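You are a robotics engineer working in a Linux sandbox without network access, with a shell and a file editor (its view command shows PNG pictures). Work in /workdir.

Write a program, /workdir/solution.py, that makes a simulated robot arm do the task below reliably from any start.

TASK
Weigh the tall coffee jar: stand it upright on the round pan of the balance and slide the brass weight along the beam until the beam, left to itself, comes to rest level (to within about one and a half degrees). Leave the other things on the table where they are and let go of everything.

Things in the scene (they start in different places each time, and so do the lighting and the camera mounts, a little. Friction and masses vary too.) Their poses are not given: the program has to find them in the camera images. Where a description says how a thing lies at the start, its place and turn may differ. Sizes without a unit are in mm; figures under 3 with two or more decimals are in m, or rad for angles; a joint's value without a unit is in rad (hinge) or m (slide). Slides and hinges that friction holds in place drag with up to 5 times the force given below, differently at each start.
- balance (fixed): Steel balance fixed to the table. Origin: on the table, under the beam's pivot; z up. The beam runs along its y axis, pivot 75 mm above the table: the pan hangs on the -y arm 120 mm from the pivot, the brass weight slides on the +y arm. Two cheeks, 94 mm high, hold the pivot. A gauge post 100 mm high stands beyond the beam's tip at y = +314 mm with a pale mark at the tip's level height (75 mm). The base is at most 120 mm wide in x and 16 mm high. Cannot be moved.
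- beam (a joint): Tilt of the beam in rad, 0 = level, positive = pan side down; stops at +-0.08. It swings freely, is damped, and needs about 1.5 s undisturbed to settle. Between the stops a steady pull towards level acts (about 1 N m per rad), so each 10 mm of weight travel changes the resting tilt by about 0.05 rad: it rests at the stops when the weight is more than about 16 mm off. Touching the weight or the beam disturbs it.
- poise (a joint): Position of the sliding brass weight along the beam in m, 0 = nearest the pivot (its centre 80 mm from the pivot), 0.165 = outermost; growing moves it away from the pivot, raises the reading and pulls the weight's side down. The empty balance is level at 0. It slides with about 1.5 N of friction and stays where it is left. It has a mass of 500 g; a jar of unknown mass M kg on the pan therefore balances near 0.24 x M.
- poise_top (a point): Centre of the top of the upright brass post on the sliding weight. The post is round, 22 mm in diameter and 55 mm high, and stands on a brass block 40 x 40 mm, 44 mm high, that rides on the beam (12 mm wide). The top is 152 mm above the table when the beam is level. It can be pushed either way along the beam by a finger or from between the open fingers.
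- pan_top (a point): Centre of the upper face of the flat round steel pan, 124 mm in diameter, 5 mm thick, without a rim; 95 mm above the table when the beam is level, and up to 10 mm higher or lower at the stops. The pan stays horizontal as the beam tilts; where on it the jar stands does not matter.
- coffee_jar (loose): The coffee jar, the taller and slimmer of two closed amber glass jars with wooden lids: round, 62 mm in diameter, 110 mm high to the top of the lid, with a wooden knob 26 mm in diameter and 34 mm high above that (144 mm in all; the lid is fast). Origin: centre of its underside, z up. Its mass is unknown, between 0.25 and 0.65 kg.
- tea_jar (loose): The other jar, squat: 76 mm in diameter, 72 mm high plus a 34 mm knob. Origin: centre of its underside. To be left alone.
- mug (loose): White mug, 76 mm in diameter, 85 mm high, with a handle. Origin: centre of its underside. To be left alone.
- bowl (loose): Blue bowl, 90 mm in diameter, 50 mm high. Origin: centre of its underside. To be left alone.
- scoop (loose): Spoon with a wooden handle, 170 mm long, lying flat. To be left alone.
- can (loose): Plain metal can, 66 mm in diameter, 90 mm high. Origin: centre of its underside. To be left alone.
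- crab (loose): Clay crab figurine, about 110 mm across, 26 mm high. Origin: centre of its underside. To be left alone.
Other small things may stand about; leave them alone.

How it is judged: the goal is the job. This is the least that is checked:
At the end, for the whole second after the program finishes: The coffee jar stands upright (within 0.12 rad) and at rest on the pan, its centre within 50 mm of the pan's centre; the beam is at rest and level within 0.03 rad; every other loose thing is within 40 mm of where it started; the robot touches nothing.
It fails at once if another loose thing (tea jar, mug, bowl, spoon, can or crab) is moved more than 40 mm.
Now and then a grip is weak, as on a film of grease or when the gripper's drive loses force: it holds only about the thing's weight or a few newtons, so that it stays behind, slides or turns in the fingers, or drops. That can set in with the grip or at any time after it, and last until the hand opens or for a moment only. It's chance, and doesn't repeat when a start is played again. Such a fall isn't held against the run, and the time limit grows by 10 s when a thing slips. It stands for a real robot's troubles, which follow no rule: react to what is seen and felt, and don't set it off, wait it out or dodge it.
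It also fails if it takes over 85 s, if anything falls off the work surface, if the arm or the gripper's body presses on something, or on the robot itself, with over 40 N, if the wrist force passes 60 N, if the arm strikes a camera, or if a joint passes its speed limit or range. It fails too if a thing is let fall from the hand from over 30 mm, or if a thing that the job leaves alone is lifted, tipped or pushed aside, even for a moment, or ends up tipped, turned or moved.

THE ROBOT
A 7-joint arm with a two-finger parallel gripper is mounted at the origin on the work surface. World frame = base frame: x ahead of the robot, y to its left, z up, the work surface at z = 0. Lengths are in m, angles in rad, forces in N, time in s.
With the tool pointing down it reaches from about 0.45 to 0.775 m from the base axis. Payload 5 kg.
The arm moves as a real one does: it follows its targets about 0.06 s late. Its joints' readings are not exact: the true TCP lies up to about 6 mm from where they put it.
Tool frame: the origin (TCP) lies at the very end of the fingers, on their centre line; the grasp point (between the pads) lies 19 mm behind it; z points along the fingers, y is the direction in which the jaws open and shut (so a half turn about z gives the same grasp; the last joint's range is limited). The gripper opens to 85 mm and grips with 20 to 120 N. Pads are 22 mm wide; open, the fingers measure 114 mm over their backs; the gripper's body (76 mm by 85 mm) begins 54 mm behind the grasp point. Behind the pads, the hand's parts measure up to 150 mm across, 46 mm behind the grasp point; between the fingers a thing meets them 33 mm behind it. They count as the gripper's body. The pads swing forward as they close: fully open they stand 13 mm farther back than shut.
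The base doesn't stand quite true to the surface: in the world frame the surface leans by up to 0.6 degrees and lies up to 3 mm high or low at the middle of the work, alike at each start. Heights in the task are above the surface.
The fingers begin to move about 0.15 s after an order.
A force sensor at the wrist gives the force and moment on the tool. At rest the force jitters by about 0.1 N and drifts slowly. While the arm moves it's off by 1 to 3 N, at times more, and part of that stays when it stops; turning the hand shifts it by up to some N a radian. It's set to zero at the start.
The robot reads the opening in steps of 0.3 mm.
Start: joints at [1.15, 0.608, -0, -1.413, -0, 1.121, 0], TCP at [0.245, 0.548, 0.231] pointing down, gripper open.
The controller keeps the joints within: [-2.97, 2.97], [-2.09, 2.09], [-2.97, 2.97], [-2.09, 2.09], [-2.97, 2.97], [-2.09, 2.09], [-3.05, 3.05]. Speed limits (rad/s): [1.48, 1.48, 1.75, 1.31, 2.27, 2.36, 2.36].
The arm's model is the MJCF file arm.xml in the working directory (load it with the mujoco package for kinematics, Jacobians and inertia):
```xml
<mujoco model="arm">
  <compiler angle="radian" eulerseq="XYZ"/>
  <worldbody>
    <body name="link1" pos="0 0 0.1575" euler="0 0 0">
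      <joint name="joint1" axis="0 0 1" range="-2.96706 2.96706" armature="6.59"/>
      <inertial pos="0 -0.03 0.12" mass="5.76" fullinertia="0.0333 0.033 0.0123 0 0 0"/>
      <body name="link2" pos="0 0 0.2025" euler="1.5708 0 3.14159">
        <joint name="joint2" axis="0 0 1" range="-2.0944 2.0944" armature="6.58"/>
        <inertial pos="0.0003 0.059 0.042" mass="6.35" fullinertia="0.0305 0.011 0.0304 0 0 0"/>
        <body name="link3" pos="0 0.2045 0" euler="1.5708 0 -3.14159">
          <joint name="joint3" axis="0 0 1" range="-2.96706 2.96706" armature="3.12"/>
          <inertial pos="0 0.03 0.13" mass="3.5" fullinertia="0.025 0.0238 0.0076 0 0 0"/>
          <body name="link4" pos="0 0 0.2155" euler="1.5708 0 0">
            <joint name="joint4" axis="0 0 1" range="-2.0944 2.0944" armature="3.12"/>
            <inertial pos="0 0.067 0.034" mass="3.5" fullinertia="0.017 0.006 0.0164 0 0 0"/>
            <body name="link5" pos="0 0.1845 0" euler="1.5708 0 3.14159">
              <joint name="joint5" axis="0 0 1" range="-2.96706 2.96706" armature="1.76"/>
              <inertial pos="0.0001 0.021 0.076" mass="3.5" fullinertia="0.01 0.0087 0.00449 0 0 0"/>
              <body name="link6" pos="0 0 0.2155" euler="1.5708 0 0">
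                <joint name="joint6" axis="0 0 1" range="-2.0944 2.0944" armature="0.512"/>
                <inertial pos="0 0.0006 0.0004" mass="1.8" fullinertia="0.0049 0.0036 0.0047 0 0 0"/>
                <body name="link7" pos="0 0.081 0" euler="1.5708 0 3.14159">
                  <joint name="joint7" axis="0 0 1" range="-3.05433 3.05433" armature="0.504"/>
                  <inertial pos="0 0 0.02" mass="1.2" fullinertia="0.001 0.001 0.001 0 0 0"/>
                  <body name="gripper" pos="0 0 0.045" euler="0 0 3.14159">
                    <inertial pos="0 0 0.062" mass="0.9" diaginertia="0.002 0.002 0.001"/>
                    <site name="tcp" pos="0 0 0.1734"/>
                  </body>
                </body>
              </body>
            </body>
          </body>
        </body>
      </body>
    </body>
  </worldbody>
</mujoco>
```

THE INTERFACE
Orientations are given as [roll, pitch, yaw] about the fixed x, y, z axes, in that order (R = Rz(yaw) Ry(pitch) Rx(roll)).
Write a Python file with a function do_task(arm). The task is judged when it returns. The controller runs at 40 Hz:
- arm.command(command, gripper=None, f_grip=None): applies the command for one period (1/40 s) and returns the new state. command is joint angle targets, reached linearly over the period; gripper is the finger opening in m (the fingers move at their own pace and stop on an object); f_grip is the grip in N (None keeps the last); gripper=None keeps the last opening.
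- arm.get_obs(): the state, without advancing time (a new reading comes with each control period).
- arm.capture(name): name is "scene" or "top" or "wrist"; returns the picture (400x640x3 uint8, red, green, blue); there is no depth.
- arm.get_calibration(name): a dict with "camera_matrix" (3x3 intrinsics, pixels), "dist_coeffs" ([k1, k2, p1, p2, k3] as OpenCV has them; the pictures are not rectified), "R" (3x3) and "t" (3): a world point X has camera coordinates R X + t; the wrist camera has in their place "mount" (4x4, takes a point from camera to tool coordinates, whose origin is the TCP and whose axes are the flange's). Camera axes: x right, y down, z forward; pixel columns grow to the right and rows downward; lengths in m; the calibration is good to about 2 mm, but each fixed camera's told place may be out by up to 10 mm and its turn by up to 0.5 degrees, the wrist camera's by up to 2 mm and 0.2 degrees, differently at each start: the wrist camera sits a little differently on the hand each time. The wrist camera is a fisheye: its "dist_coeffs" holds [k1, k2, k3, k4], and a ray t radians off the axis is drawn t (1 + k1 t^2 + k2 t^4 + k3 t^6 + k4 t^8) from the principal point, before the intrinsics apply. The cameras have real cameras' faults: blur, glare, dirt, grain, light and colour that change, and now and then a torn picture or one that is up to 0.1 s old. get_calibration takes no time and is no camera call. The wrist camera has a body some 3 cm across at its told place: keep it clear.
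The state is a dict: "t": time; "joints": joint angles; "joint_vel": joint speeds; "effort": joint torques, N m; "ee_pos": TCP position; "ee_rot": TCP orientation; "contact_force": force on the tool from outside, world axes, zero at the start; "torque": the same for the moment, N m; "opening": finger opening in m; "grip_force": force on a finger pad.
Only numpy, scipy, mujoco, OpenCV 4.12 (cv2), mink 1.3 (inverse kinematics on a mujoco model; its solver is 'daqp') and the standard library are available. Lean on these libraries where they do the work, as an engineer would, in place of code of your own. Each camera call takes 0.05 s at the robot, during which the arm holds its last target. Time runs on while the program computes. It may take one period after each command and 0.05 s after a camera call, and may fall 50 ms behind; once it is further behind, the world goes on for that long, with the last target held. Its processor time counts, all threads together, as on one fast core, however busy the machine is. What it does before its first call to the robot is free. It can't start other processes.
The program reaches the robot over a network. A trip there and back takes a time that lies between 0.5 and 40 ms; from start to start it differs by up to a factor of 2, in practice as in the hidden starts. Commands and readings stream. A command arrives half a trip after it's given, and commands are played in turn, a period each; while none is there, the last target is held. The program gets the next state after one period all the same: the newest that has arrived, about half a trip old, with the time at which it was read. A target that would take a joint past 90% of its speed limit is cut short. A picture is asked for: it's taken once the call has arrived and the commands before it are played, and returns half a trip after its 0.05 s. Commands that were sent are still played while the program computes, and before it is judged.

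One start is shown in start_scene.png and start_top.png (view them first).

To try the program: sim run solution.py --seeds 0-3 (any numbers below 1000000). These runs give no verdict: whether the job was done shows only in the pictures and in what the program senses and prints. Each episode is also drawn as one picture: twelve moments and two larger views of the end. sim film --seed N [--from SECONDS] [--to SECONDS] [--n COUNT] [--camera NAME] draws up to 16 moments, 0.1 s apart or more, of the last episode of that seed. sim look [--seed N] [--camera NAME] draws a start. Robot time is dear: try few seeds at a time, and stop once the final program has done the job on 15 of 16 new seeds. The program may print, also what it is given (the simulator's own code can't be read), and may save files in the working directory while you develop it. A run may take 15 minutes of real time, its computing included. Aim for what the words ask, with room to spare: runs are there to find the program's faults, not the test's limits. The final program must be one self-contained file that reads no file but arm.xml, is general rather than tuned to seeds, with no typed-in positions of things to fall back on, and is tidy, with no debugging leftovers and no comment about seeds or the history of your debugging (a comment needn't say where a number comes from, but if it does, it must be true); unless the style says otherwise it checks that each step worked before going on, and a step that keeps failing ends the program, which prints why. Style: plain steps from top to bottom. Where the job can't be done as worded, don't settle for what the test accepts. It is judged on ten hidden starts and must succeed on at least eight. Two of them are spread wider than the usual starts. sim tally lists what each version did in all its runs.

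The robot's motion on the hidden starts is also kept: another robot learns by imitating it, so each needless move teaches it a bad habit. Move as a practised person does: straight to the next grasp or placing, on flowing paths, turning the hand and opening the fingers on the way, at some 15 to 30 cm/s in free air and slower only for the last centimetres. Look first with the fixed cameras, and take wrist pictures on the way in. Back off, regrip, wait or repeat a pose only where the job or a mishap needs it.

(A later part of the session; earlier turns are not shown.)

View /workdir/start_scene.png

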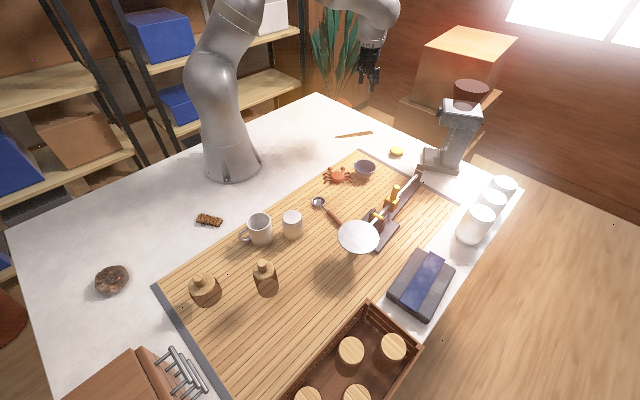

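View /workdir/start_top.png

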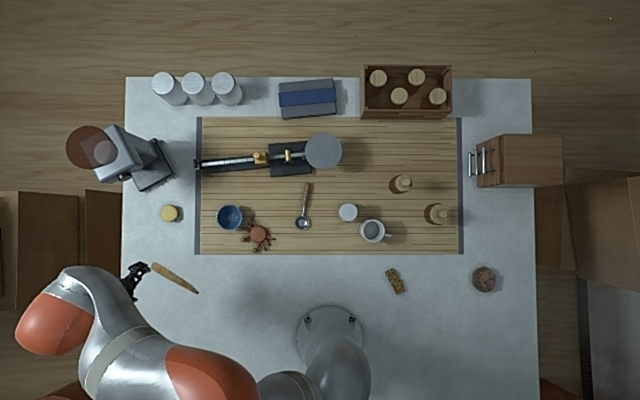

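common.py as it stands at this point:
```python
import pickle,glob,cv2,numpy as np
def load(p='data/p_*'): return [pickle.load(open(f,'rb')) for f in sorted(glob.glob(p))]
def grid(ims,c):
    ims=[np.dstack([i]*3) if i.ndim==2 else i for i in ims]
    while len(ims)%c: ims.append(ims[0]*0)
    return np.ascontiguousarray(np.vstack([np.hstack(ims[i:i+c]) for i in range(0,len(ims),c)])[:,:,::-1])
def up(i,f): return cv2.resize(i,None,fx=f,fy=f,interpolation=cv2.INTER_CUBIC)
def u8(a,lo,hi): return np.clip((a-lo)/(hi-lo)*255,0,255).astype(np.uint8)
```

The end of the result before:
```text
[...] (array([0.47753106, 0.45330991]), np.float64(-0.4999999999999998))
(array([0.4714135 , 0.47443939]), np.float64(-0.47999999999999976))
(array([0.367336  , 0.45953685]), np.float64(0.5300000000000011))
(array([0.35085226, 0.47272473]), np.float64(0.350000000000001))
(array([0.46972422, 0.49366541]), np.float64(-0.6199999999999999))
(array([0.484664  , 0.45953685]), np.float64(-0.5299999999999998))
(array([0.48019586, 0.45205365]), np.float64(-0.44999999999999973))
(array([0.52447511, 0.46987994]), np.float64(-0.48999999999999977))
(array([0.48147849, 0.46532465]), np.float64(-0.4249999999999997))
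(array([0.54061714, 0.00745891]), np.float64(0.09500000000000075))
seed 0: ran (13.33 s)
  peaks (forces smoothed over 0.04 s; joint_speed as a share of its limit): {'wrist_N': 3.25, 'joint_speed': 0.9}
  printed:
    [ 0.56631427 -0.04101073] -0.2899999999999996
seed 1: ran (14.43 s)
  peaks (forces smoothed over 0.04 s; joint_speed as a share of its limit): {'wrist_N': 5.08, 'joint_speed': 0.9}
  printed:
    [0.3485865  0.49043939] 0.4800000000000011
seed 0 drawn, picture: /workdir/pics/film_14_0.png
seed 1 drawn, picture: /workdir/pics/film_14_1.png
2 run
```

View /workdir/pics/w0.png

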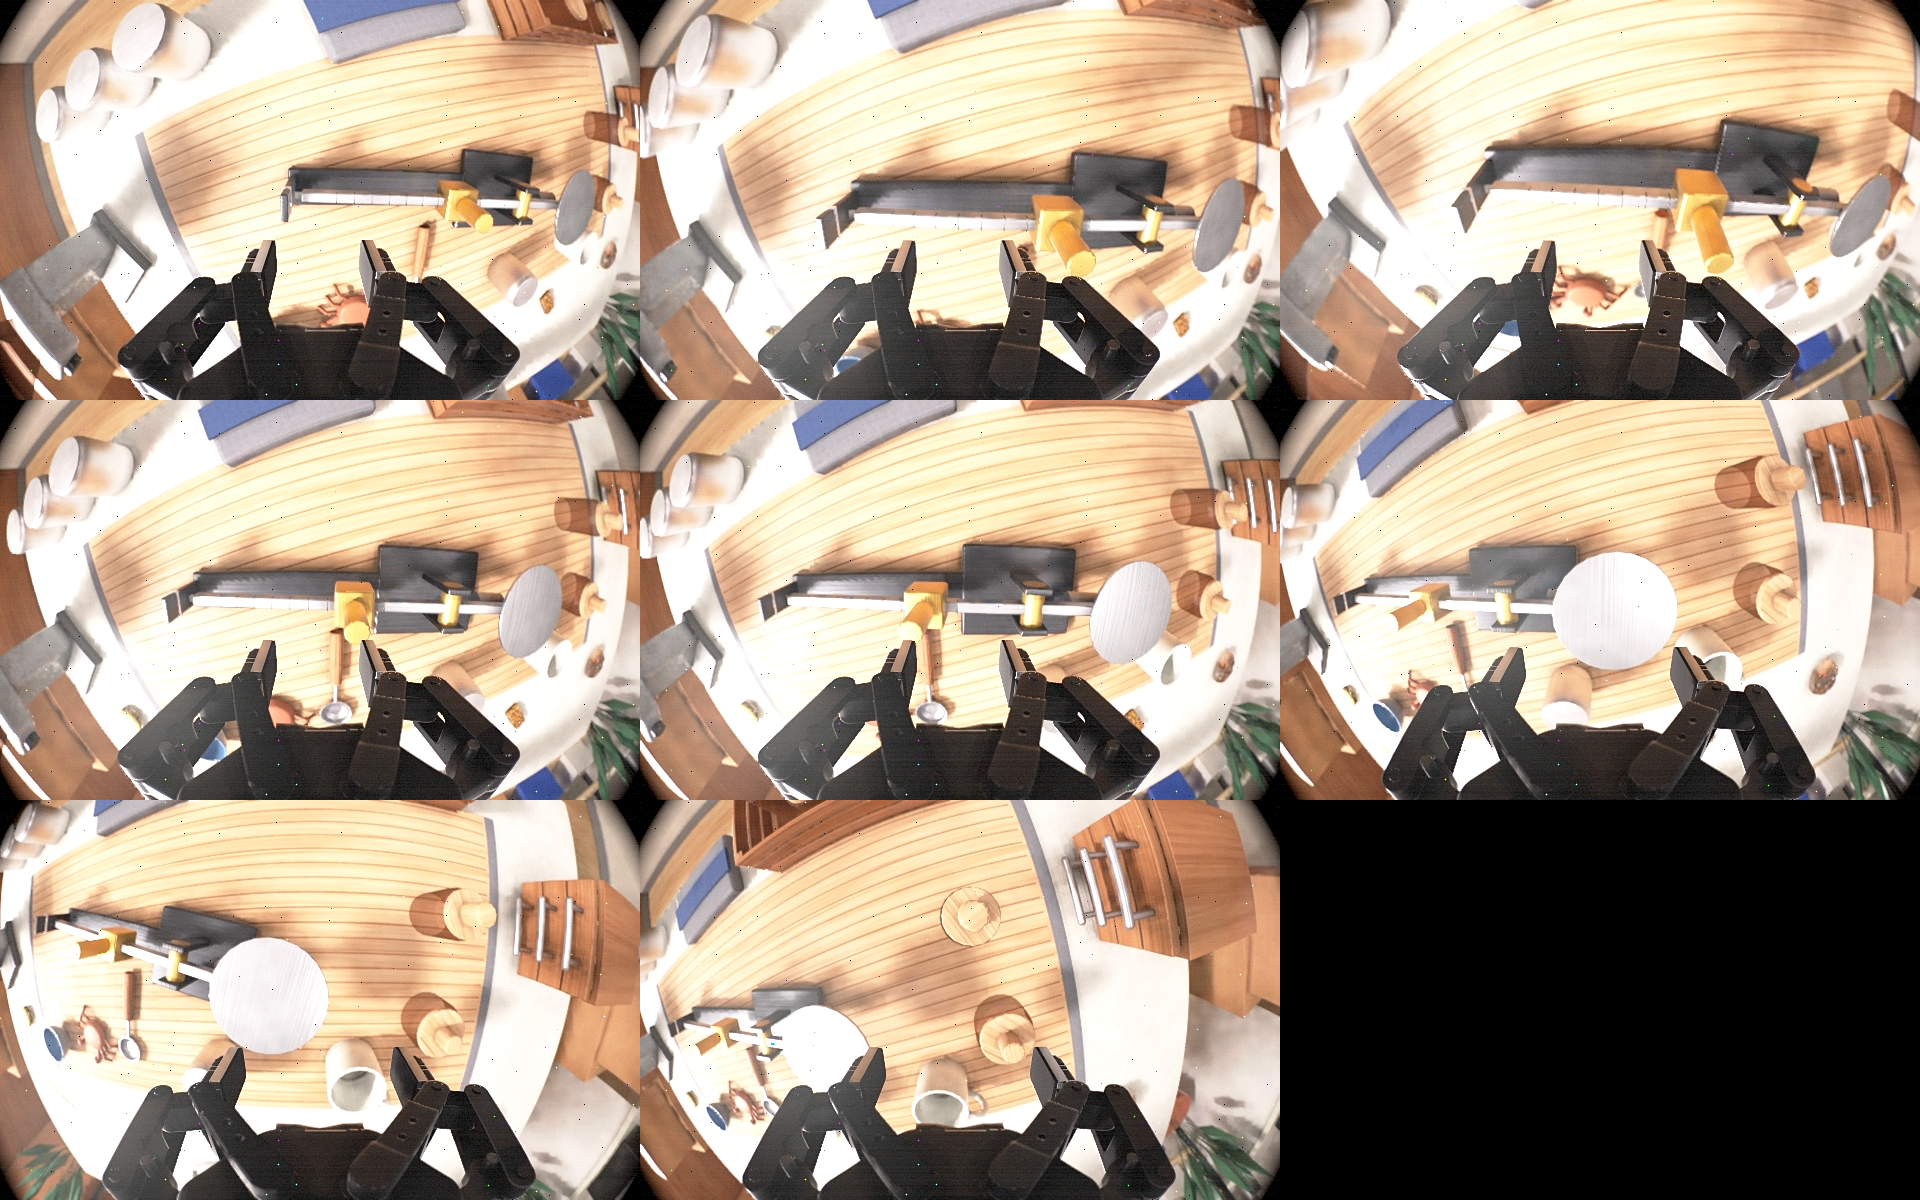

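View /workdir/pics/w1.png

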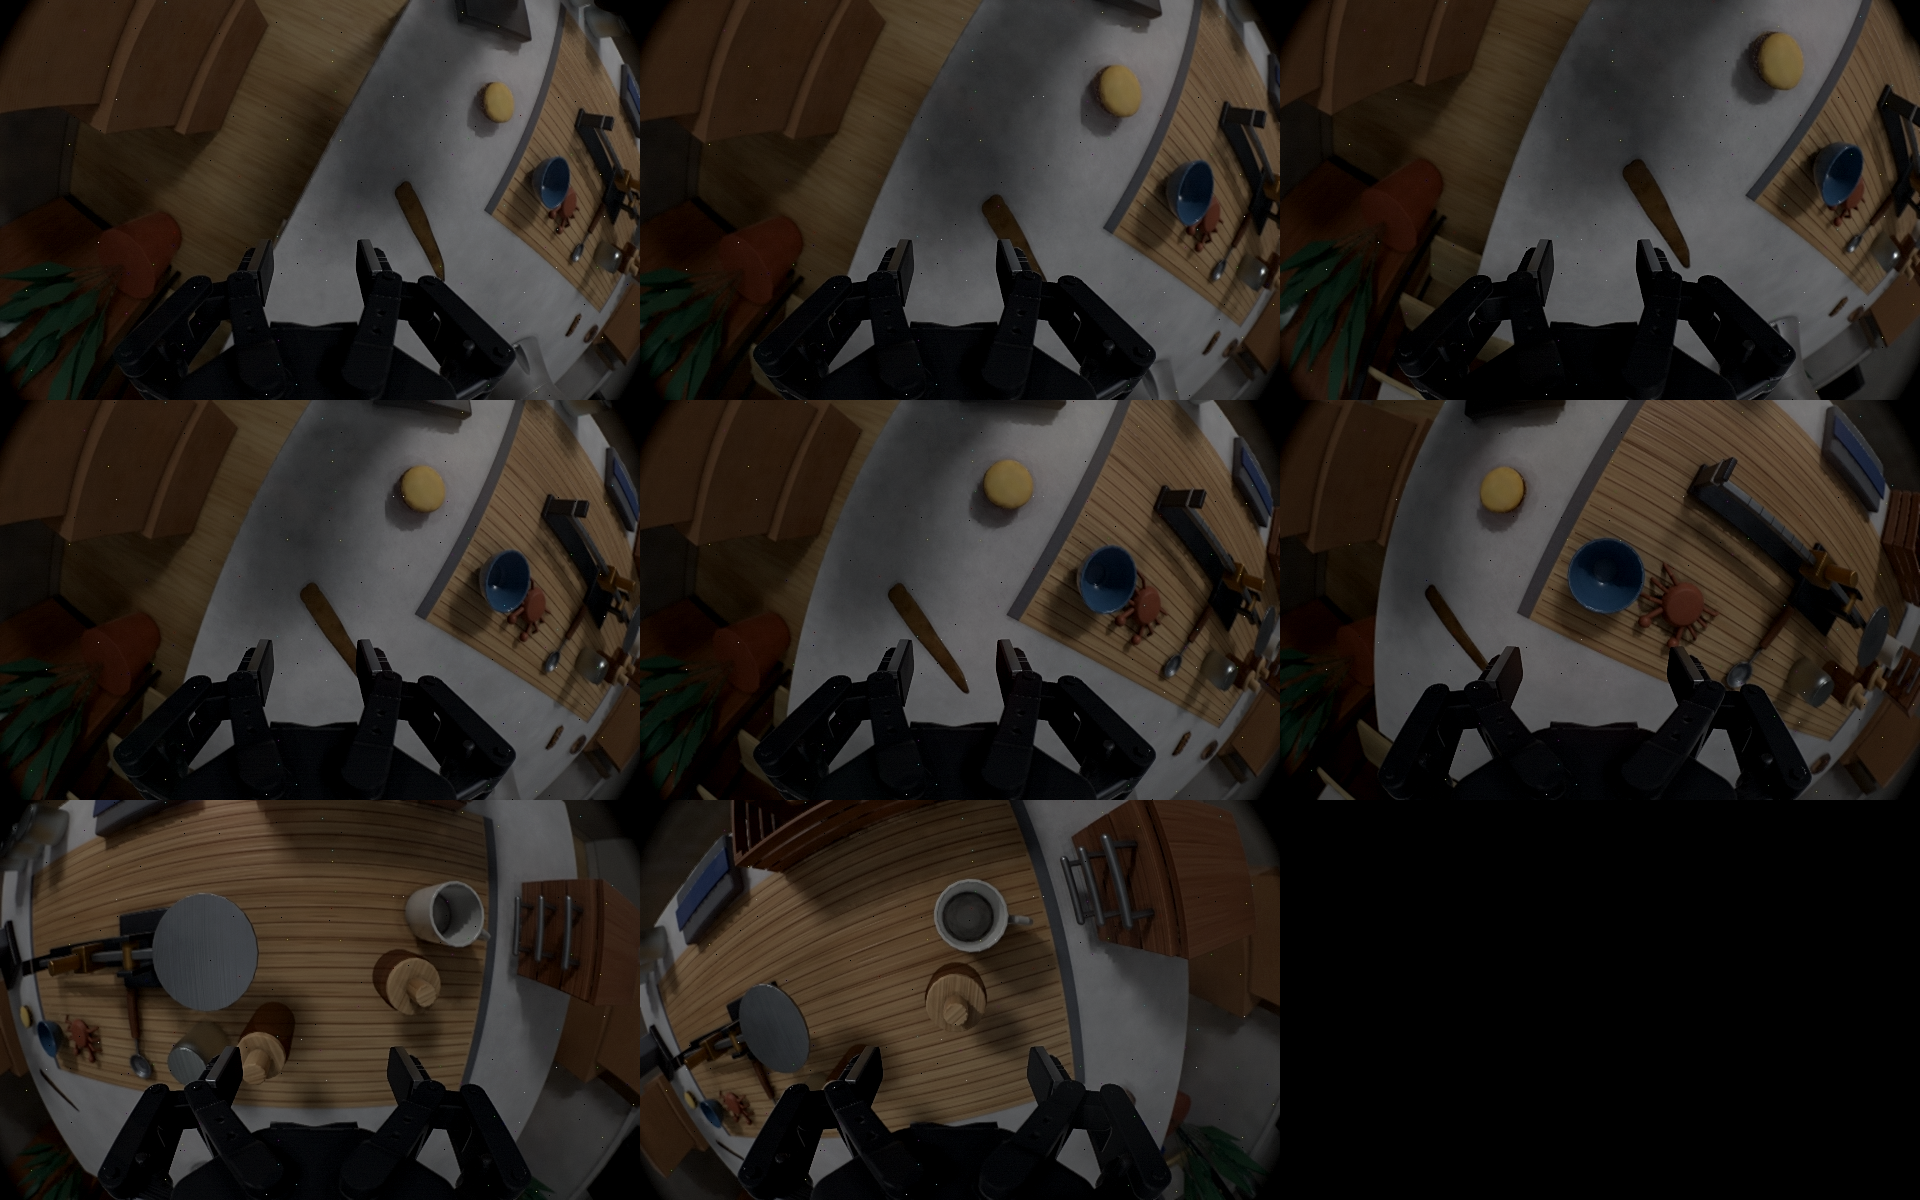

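```bash
cd /workdir; python - <<'E'
from common import *
D=load('data/q_*')
d=D[0]
a=up(d['w'][1][0][140:290,160:620],4); b=up(d['w'][2][0][110:290,160:620],4); c=up(d['w'][4][0][130:280,130:590],4)
cv2.imwrite('pics/z.png',np.vstack([a,b,c])[:,:,::-1])
e=D[1]
cv2.imwrite('pics/z2.png',grid([up(d['w'][6][0][70:270,370:530],4),up(d['w'][7][0][70:270,270:430],4),up(np.clip(e['w'][6][0][100:300,200:360]*2.5,0,255).astype(np.uint8),4),up(np.clip(e['w'][5][0][40:240,390:550]*2.5,0,255).astype(np.uint8),4),up(np.clip(e['w'][7][0][70:270,240:400]*2.5,0,255).astype(np.uint8),4),up(d['w'][5][0][30:230,420:580],4)],3))
for d in D:
  for o in d['log'][::12]: print(round(o['t'],2),o['ee_pos'].round(3),o['contact_force'].round(2),o['torque'].round(2))
  print()
E
```

View /workdir/pics/z.png

View /workdir/pics/z2.png

View /workdir/pics/film_14_0.png

```text
0.45 [0.245 0.548 0.231] [ 0.1  -0.02  0.06] [ 0. -0.  0.]
0.75 [0.247 0.546 0.231] [-1.    0.1   0.36] [0.02 0.02 0.  ]
1.05 [0.263 0.533 0.23 ] [-0.77  0.75  0.27] [0.03 0.03 0.01]
1.35 [0.301 0.503 0.227] [-1.21  1.6  -1.69] [0.03 0.02 0.01]
1.65 [0.359 0.457 0.222] [0.01 1.33 1.4 ] [ 0.03  0.01 -0.  ]
1.95 [0.43  0.4   0.217] [ 1.95 -0.03 -0.81] [ 0.01 -0.   -0.01]
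2.25 [0.504 0.341 0.211] [ 1.12 -0.36  1.2 ] [-0.02 -0.01  0.  ]
2.55 [0.568 0.29  0.206] [ 0.4  -0.54 -0.1 ] [-0.04 -0.03 -0.01]
2.85 [0.615 0.252 0.202] [ 1.16 -1.68  0.58] [-0.04 -0.03 -0.  ]
3.15 [0.64  0.232 0.2  ] [ 0.96 -0.77 -0.54] [-0.04 -0.01 -0.  ]
3.45 [0.646 0.227 0.2  ] [ 0.19 -0.45 -0.04] [-0.01  0.   -0.  ]
3.75 [0.646 0.227 0.2  ] [ 0.11 -0.29 -0.23] [-0.    0.02  0.  ]
4.12 [0.645 0.222 0.196] [1.24 1.06 1.92] [ 0.13 -0.06  0.  ]
4.42 [0.627 0.163 0.145] [-1.35 -2.66 -2.2 ] [-0.13  0.03 -0.  ]
4.72 [0.623 0.151 0.135] [ 0.48 -0.27 -0.02] [ 0.   -0.   -0.01]
5.1 [0.623 0.151 0.135] [-0.48 -0.24 -0.22] [ 0.    0.03 -0.01]
5.4 [0.624 0.151 0.135] [ 0.01  0.26 -0.84] [-0.06 -0.19 -0.  ]
5.7 [0.624 0.151 0.135] [ 0.15 -0.35 -0.21] [-0.09 -0.32 -0.  ]
6.0 [0.624 0.151 0.135] [ 0.48 -0.33 -0.11] [-0.1 -0.3 -0. ]
6.38 [0.62  0.137 0.15 ] [ 1.37 -0.31 -1.39] [-0.04 -0.29 -0.01]
6.68 [0.61  0.104 0.189] [-0.38 -1.41  1.9 ] [-0.05  0.08  0.  ]
6.98 [0.609 0.103 0.19 ] [ 0.28 -0.14 -0.15] [-0.   -0.01  0.  ]
7.36 [0.608 0.098 0.19 ] [1.45 1.89 0.39] [ 0.12 -0.04 -0.  ]
7.66 [0.592 0.046 0.19 ] [-0.74 -2.64 -0.2 ] [-0.11  0.03 -0.  ]
7.96 [0.589 0.036 0.19 ] [ 0.49 -0.21 -0.06] [ 0. -0.  0.]
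8.33 [0.589 0.036 0.19 ] [ 0.8  -0.26 -0.06] [ 0.02 -0.01 -0.  ]
8.63 [0.58  0.006 0.192] [ 1.33 -0.52 -1.38] [ 0.08 -0.03  0.01]
8.93 [ 0.555 -0.08   0.197] [-2.12 -1.16  0.63] [-0.04  0.02 -0.01]
9.23 [ 0.538 -0.134  0.2  ] [-0.29 -1.8  -0.17] [-0.08  0.02 -0.  ]
9.53 [ 0.538 -0.137  0.2  ] [ 0.6  -0.39 -0.12] [ 0.01 -0.01 -0.  ]
9.92 [ 0.537 -0.138  0.2  ] [ 0.77  1.75 -0.63] [ 0.1  -0.03 -0.01]
10.22 [ 0.525 -0.182  0.207] [-1.36 -0.65  0.17] [-0.08  0.02 -0.01]
10.52 [ 0.52 -0.2   0.21] [ 0.39  0.04 -0.07] [ 0.02 -0.01 -0.  ]
10.9 [ 0.52 -0.2   0.21] [0.44 0.11 0.07] [ 0.01 -0.01 -0.01]
11.2 [ 0.526 -0.236  0.21 ] [-1.69  3.   -1.05] [0.1  0.02 0.  ]
11.5 [ 0.539 -0.315  0.21 ] [ 0.78 -3.56 -1.99] [-0.15 -0.02 -0.01]
11.8 [ 0.54 -0.32  0.21] [ 0.55 -0.19  0.15] [ 0. -0.  0.]

0.45 [0.245 0.548 0.231] [ 0.   -0.    0.17] [-0.   -0.01  0.  ]
0.75 [0.243 0.562 0.229] [ 0.63 -1.36 -1.6 ] [-0.11 -0.01 -0.01]
1.05 [0.233 0.639 0.217] [-1.65  0.04  1.51] [ 0.02  0.01 -0.01]
1.35 [0.223 0.715 0.204] [-0.34  0.34  0.58] [ 0.02  0.01 -0.  ]
1.65 [0.219 0.739 0.2  ] [-0.06  0.3   0.07] [-0. -0.  0.]
1.95 [0.219 0.739 0.2  ] [ 0.05  0.01 -0.05] [0.01 0.   0.  ]
2.33 [0.229 0.72  0.182] [-0.67  1.3   1.6 ] [ 0.06  0.02 -0.  ]
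2.63 [0.256 0.669 0.136] [ 1.11 -1.77 -1.42] [-0.11 -0.06  0.  ]
2.93 [0.256 0.668 0.135] [-0.35  0.14  0.12] [-0.01 -0.    0.01]
3.31 [0.256 0.668 0.135] [-1.95 -0.23 -0.15] [-0.01  0.04  0.02]
3.61 [0.256 0.668 0.135] [ 0.37  0.32 -0.85] [ 0.12 -0.25  0.01]
3.91 [0.256 0.668 0.135] [-0.38  0.27  0.07] [ 0.15 -0.29 -0.  ]
4.28 [0.256 0.668 0.135] [ 0.    1.15 -1.01] [ 0.2  -0.29 -0.01]
4.58 [0.267 0.648 0.16 ] [ 0.67 -0.13  0.78] [ 0.11 -0.16 -0.01]
4.88 [0.279 0.624 0.191] [-0.21 -0.49  0.38] [-0.02  0.    0.01]
5.18 [0.279 0.623 0.19 ] [-0.14  0.09  0.21] [ 0.    0.01 -0.  ]
5.57 [0.288 0.607 0.19 ] [1.24 2.17 0.83] [0.08 0.05 0.01]
5.87 [0.311 0.563 0.19 ] [ 0.99 -1.66  0.04] [-0.1  -0.04  0.01]
6.17 [0.312 0.561 0.19 ] [-0.41  0.1  -0.04] [ 0.01 -0.    0.  ]
6.54 [0.313 0.559 0.19 ] [-1.09  2.05 -0.02] [0.07 0.05 0.01]
6.84 [0.339 0.51  0.193] [-0.82  2.17 -2.24] [0.04 0.02 0.01]
7.14 [0.38  0.43  0.198] [0.37 0.06 0.37] [-0.07 -0.04  0.01]
7.44 [0.395 0.402 0.2  ] [-0.2  -0.35  0.27] [-0.02 -0.   -0.  ]
7.74 [0.395 0.402 0.2  ] [-0.27  0.12  0.15] [-0.    0.01  0.01]
8.12 [0.395 0.401 0.2  ] [-0.01  0.38  0.12] [ 0.02  0.01 -0.01]
8.43 [0.397 0.391 0.2  ] [-0.15  0.7   0.12] [0.03 0.02 0.01]
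8.72 [0.404 0.36  0.201] [-0.16  0.61 -0.36] [0.04 0.02 0.01]
9.03 [0.415 0.305 0.202] [-0.57 -0.18 -0.7 ] [0.04 0.01 0.  ]
9.32 [0.431 0.229 0.203] [-0.79  0.4   0.23] [0.02 0.01 0.  ]
9.62 [0.449 0.14  0.204] [-0.77 -0.75  1.09] [0.02 0.01 0.01]
9.93 [0.469 0.047 0.206] [-0.71  0.19 -0.63] [ 0.    0.02 -0.  ]
10.22 [ 0.487 -0.041  0.207] [ 0.47 -0.42  1.19] [-0.    0.02  0.01]
10.53 [ 0.502 -0.113  0.209] [-0.14 -1.69 -0.13] [-0.02  0.    0.01]
10.82 [ 0.513 -0.164  0.209] [-1.04  0.98  0.47] [-0.02 -0.01  0.01]
11.12 [ 0.518 -0.192  0.21 ] [-0.13 -0.07 -0.29] [-0.01  0.02 -0.  ]
11.43 [ 0.52 -0.2   0.21] [-0.    0.05 -0.21] [0.   0.01 0.  ]
11.72 [ 0.52 -0.2   0.21] [-0.2   0.07  0.11] [ 0.02  0.01 -0.  ]
12.1 [ 0.52  -0.201  0.21 ] [ 0.1   2.94 -0.87] [0.13 0.03 0.  ]
12.4 [ 0.531 -0.268  0.21 ] [ 0.38 -1.16  1.59] [-0.01 -0.   -0.  ]
12.7 [ 0.54 -0.32  0.21] [-0.45 -0.77  0.73] [-0.05  0.01 -0.01]
13.0 [ 0.54 -0.32  0.21] [-0.42  0.23  0.09] [0.02 0.02 0.  ]
```

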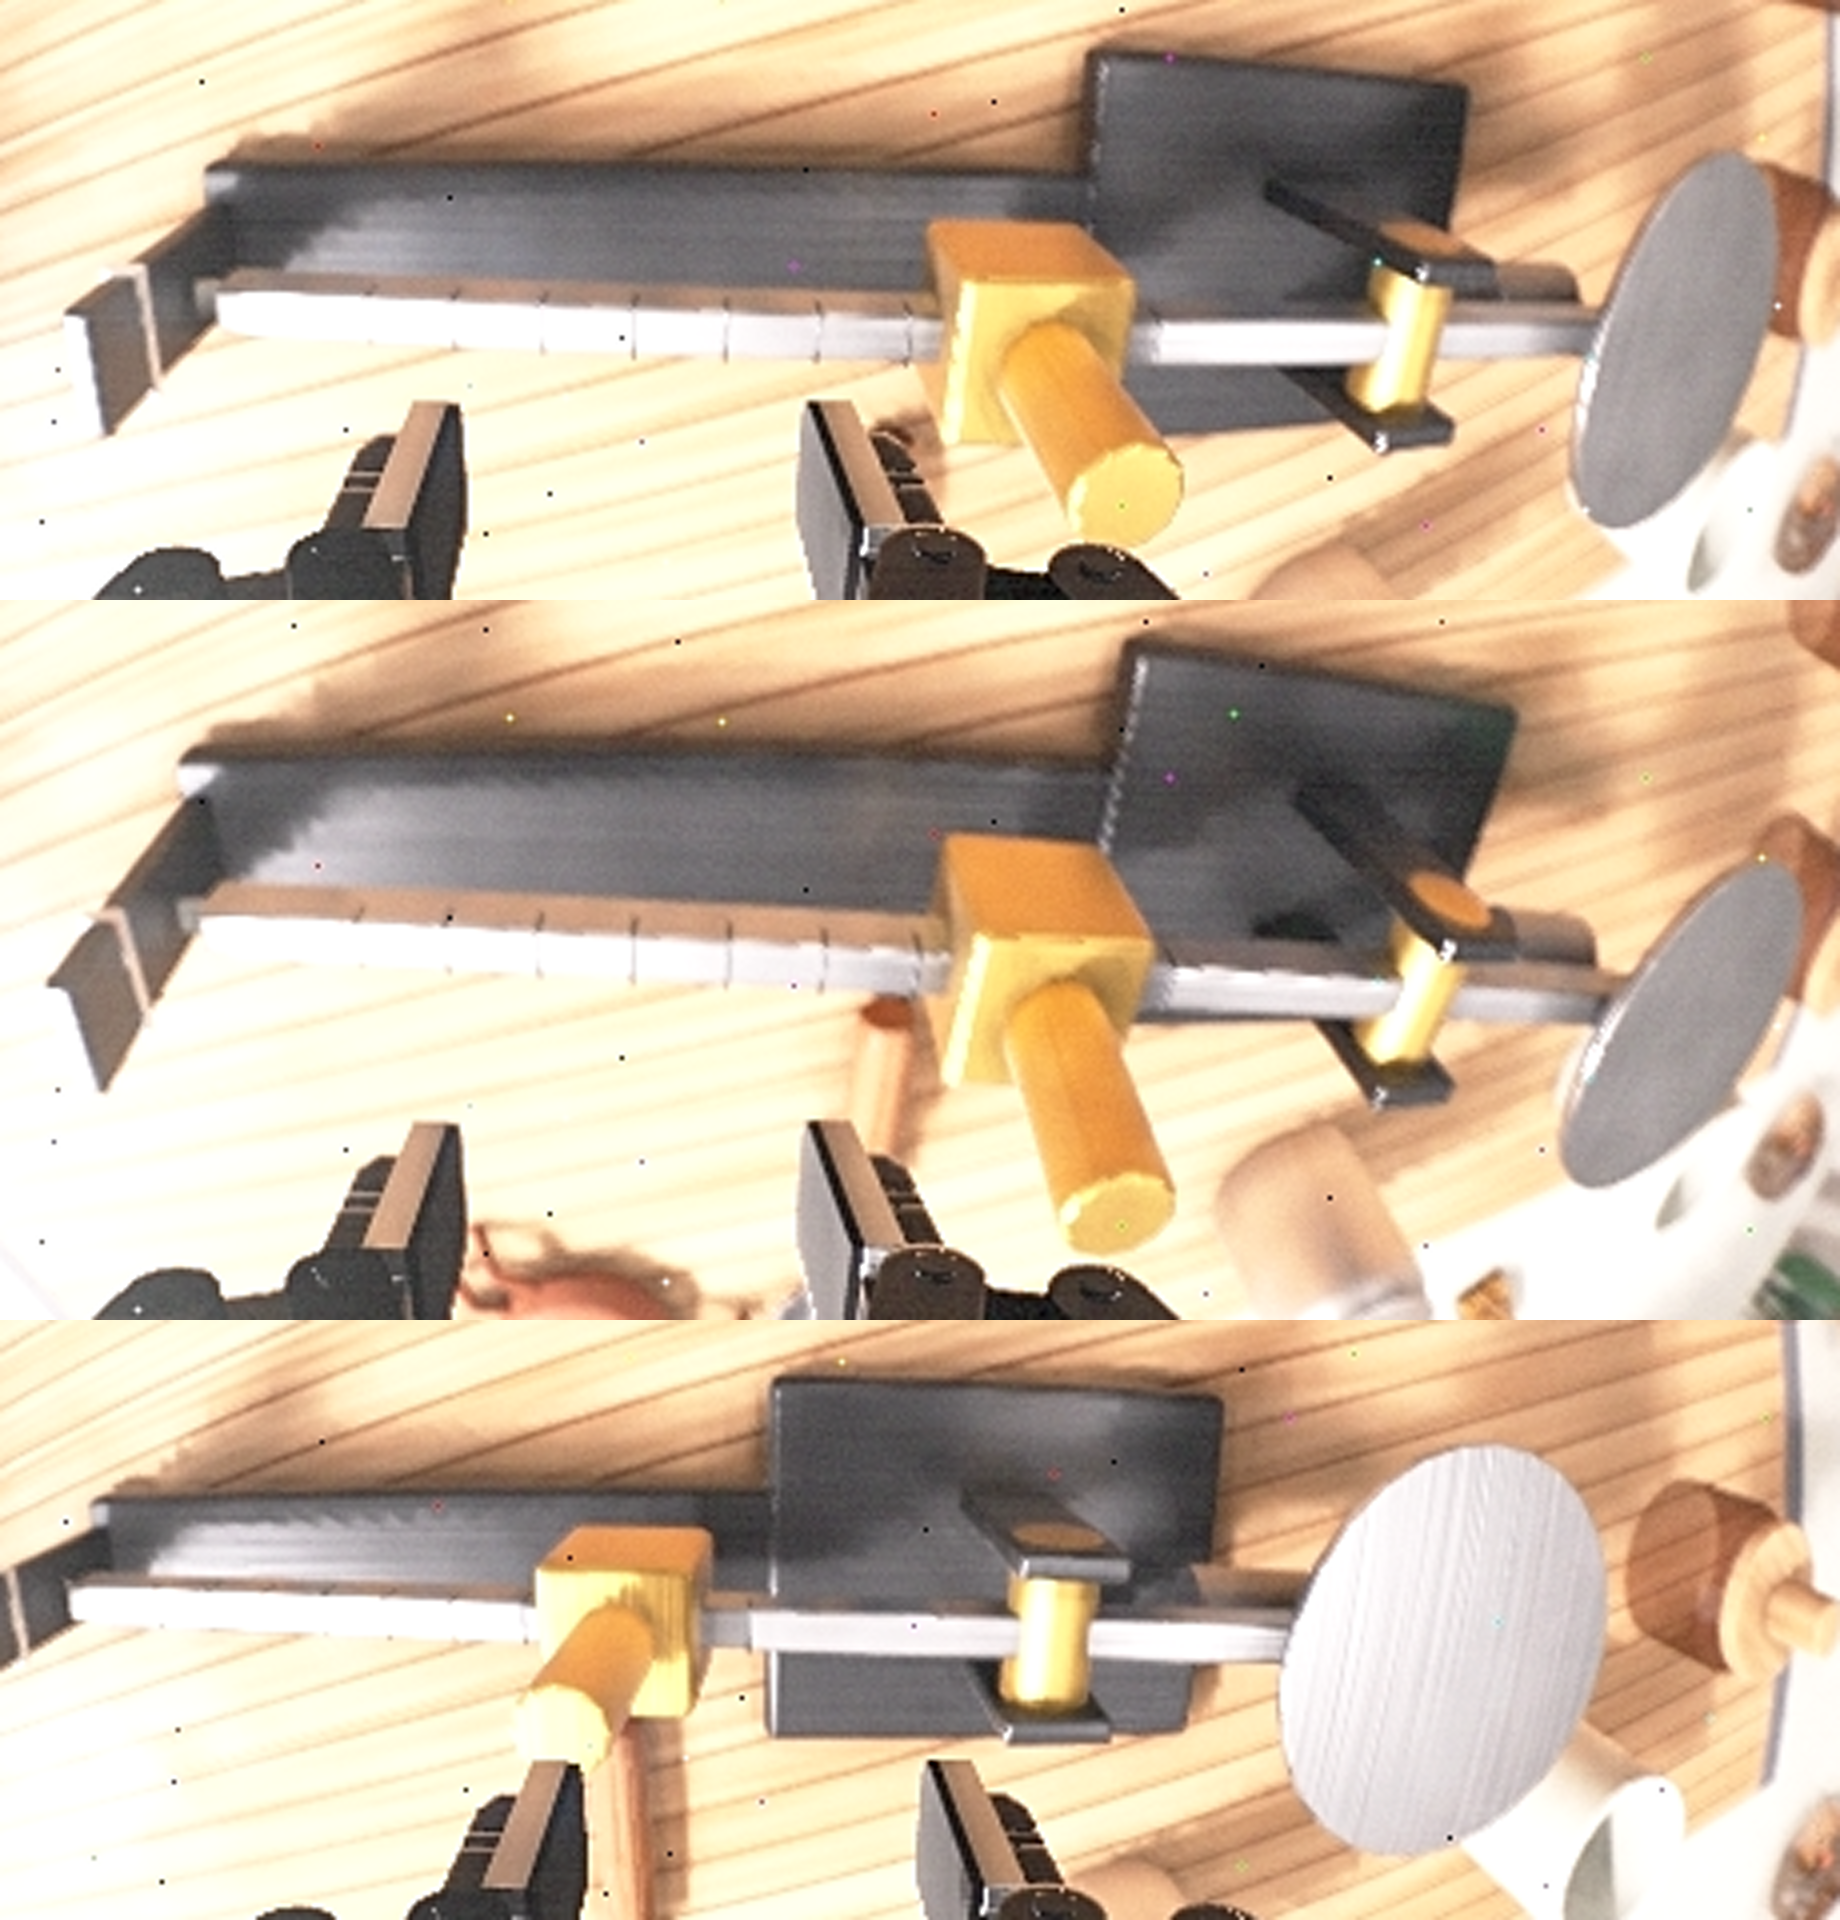

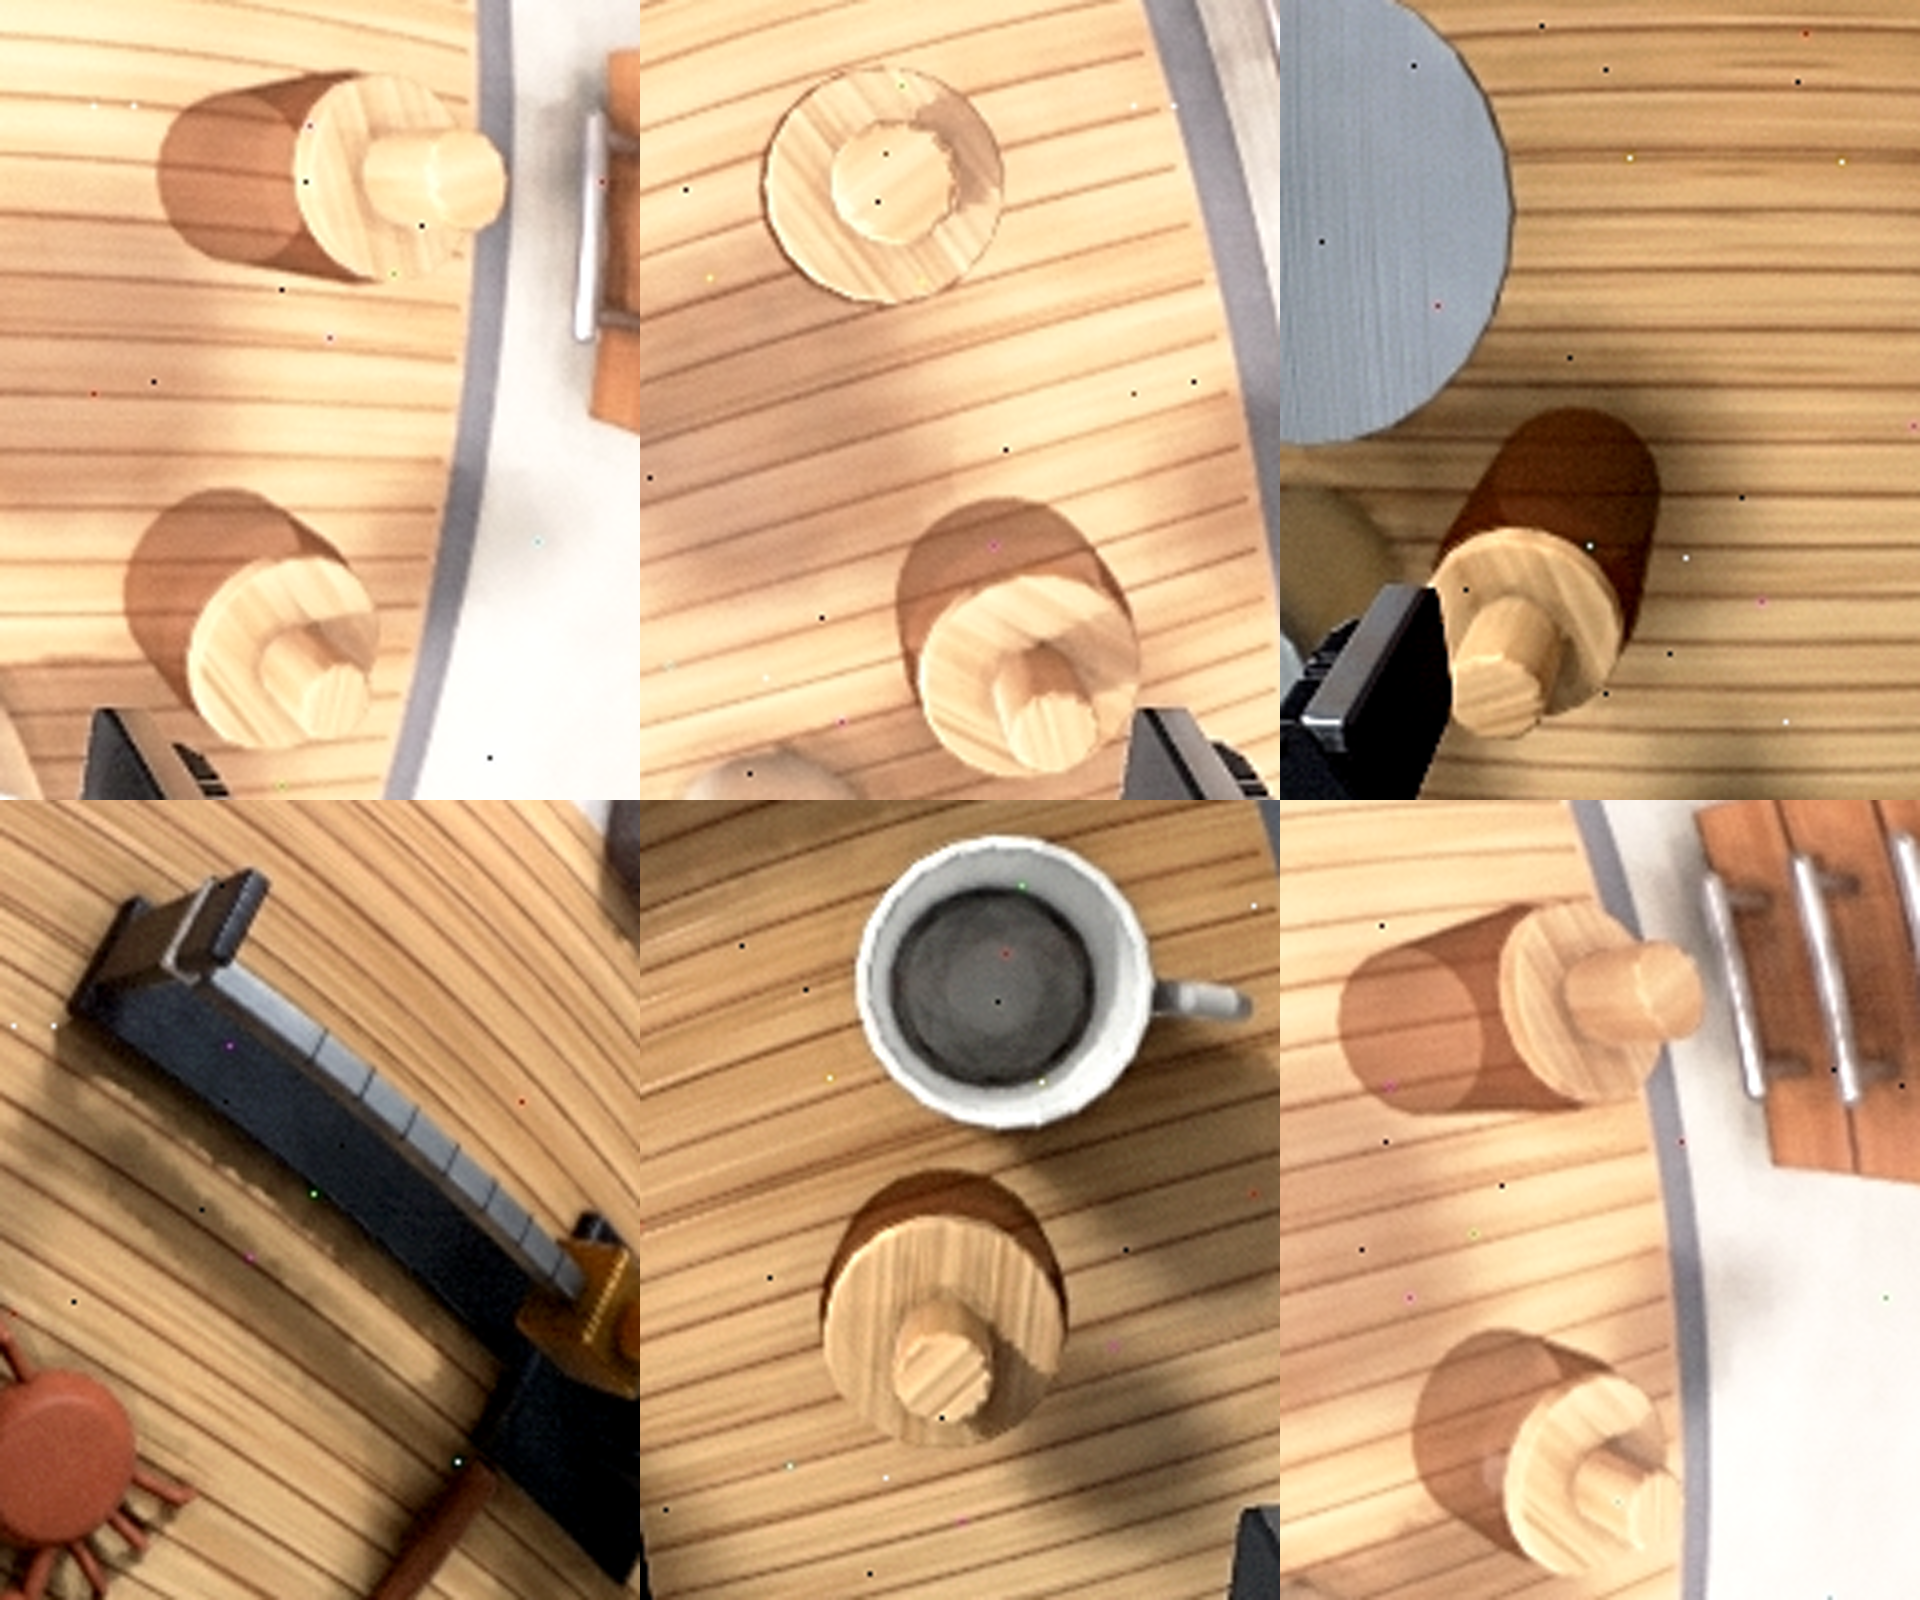

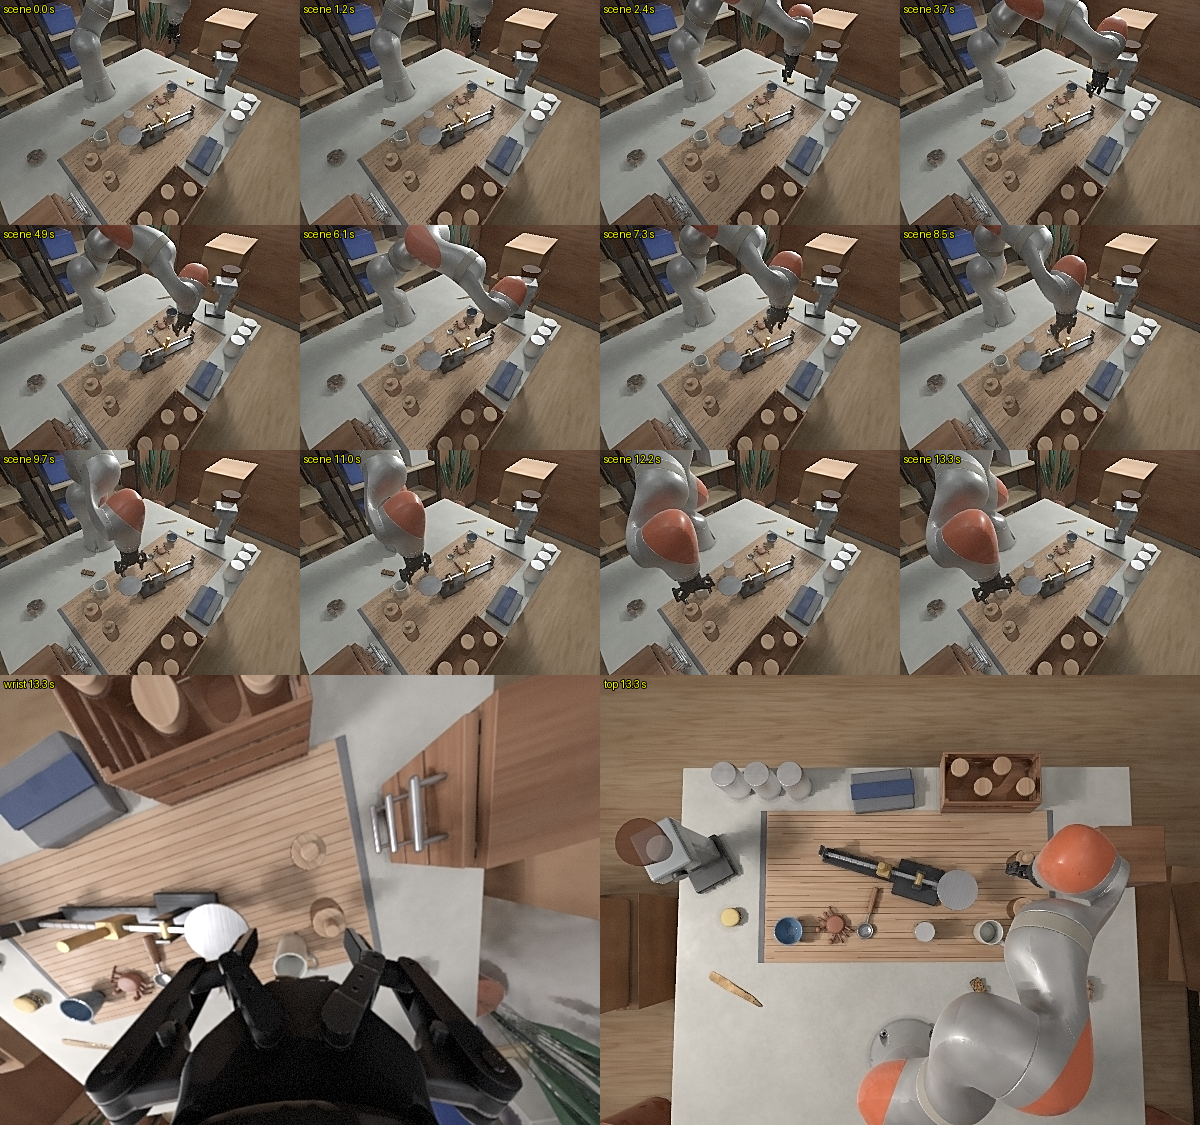

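```bash
cd /workdir; cat > tri.py <<'E'
from common import *
from scipy.spatial.transform import Rotation as Rot
d=load('data/q_*')[0]; cal=d['cal_wrist']
o,yaw=d['bal']; B=np.eye(4); B[:3,:3]=Rot.from_euler('z',yaw).as_matrix(); B[:2,3]=o
off={1:(160,140,0),2:(160,110,600),4:(130,130,1320)}
def ray(k,u,v):
    a,b,c=off[k]; px=np.array([[[a+(u+.5)/4-.5,b+(v-c+.5)/4-.5]]])
    n=cv2.fisheye.undistortPoints(px,cal['camera_matrix'],cal['dist_coeffs'])[0,0]
    ob=d['w'][k][1]; T=np.eye(4); T[:3,:3]=Rot.from_euler('xyz',ob['ee_rot']).as_matrix(); T[:3,3]=ob['ee_pos']
    C=np.linalg.inv(B)@T@cal['mount']; r=C[:3,:3]@[*n,1]; return C[:3,3],r/np.linalg.norm(r)
def tri(n,*obs):
    A=0;b=0
    for ob in obs:
        c,r=ray(*ob); M=np.eye(3)-np.outer(r,r); A=A+M; b=b+M@c
    print(n,(np.linalg.solve(A,b)*1e3).round(1))
def pl(n,z,*ob):
    c,r=ray(*ob); print(n,((c+r*(z-c[2])/r[2])*1e3).round(1))
tri('base++',(1,1092,60),(2,1130,650),(4,772,1383))
tri('base+-',(1,1468,92),(2,1517,715),(4,1222,1405))
pl('base-+',.016,4,768,1735);pl('base--',.016,4,1187,1728)
tri('rail',(1,207,172),(2,180,765),(4,93,1503))
tri('gtop+in',(1,85,317),(2,68,988)); tri('gtop+out',(1,66,317),(2,48,985)); tri('gtop-in',(1,105,433),(2,103,1088))
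tri('mark+',(1,143,268),(2,120,912),(4,12,1570)); tri('mark-',(1,157,388),(2,147,1012),(4,25,1655))
tri('tip+',(1,217,292),(2,200,915),(4,70,1590));tri('tip-',(1,215,322),(4,72,1617))
tri('tip+low',(1,232,272),(2,222,885))
tri('cheek top ++',(1,1420,268),(2,1445,945),(4,1022,1560));tri('cheek +-',(1,1492,268),(4,1128,1562))
tri('cheek top -+',(1,1380,450),(2,1378,1105),(4,1005,1742));tri('cheek --',(1,1452,440),(2,1452,1098),(4,1110,1740))
tri('blk top ++',(1,955,283),(2,968,935),(4,537,1570));tri('blk top +-',(1,1135,283),(2,1152,945),(4,695,1572))
tri('blk low ++',(1,927,222),(2,945,835),(4,572,1528))
tri('post top',(1,1125,493),(2,1117,1215),(4,560,1730))
tri('tick',(1,635,315),(2,635,945))
tri('tick',(1,727,318),(2,727,948))
tri('tick',(1,457,305),(2,450,935))
tri('axle',(1,1425,238),(2,1455,900),(4,1050,1535))
E
python tri.py
```

```text
base++ [42.9 72.7  7.1]
base+- [ 43.  -73.6  14.4]
base-+ [-70.8  73.5  16. ]
base-- [-71.3 -74.   16. ]
rail [  9.8 318.1   6.8]
gtop+in [  2.5 311.6  96.1]
gtop+out [  1.4 318.1  93.7]
gtop-in [-24.7 312.7  95.3]
mark+ [  3.  310.5  69. ]
mark- [-26.4 312.8  67.5]
tip+ [ -8.6 299.5  52.7]
tip- [-17.6 301.4  51.7]
tip+low [ -6.9 298.1  41.7]
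cheek top ++ [10.7 14.3 92.3]
cheek +- [ 10.5 -13.2  92.9]
cheek top -+ [-35.6  15.1  95.5]
cheek -- [-35.7 -13.4  95.5]
blk top ++ [  4.5 133.3  80.3]
blk top +- [ 5.4 93.3 84.8]
blk low ++ [  6.9 129.6  44.5]
post top [-11.2 118.4 140.9]
tick [ -7.  199.   67.1]
tick [ -7.8 179.6  67.1]
tick [ -5.4 237.6  65.8]
axle [14.9  3.8 81.1]
```

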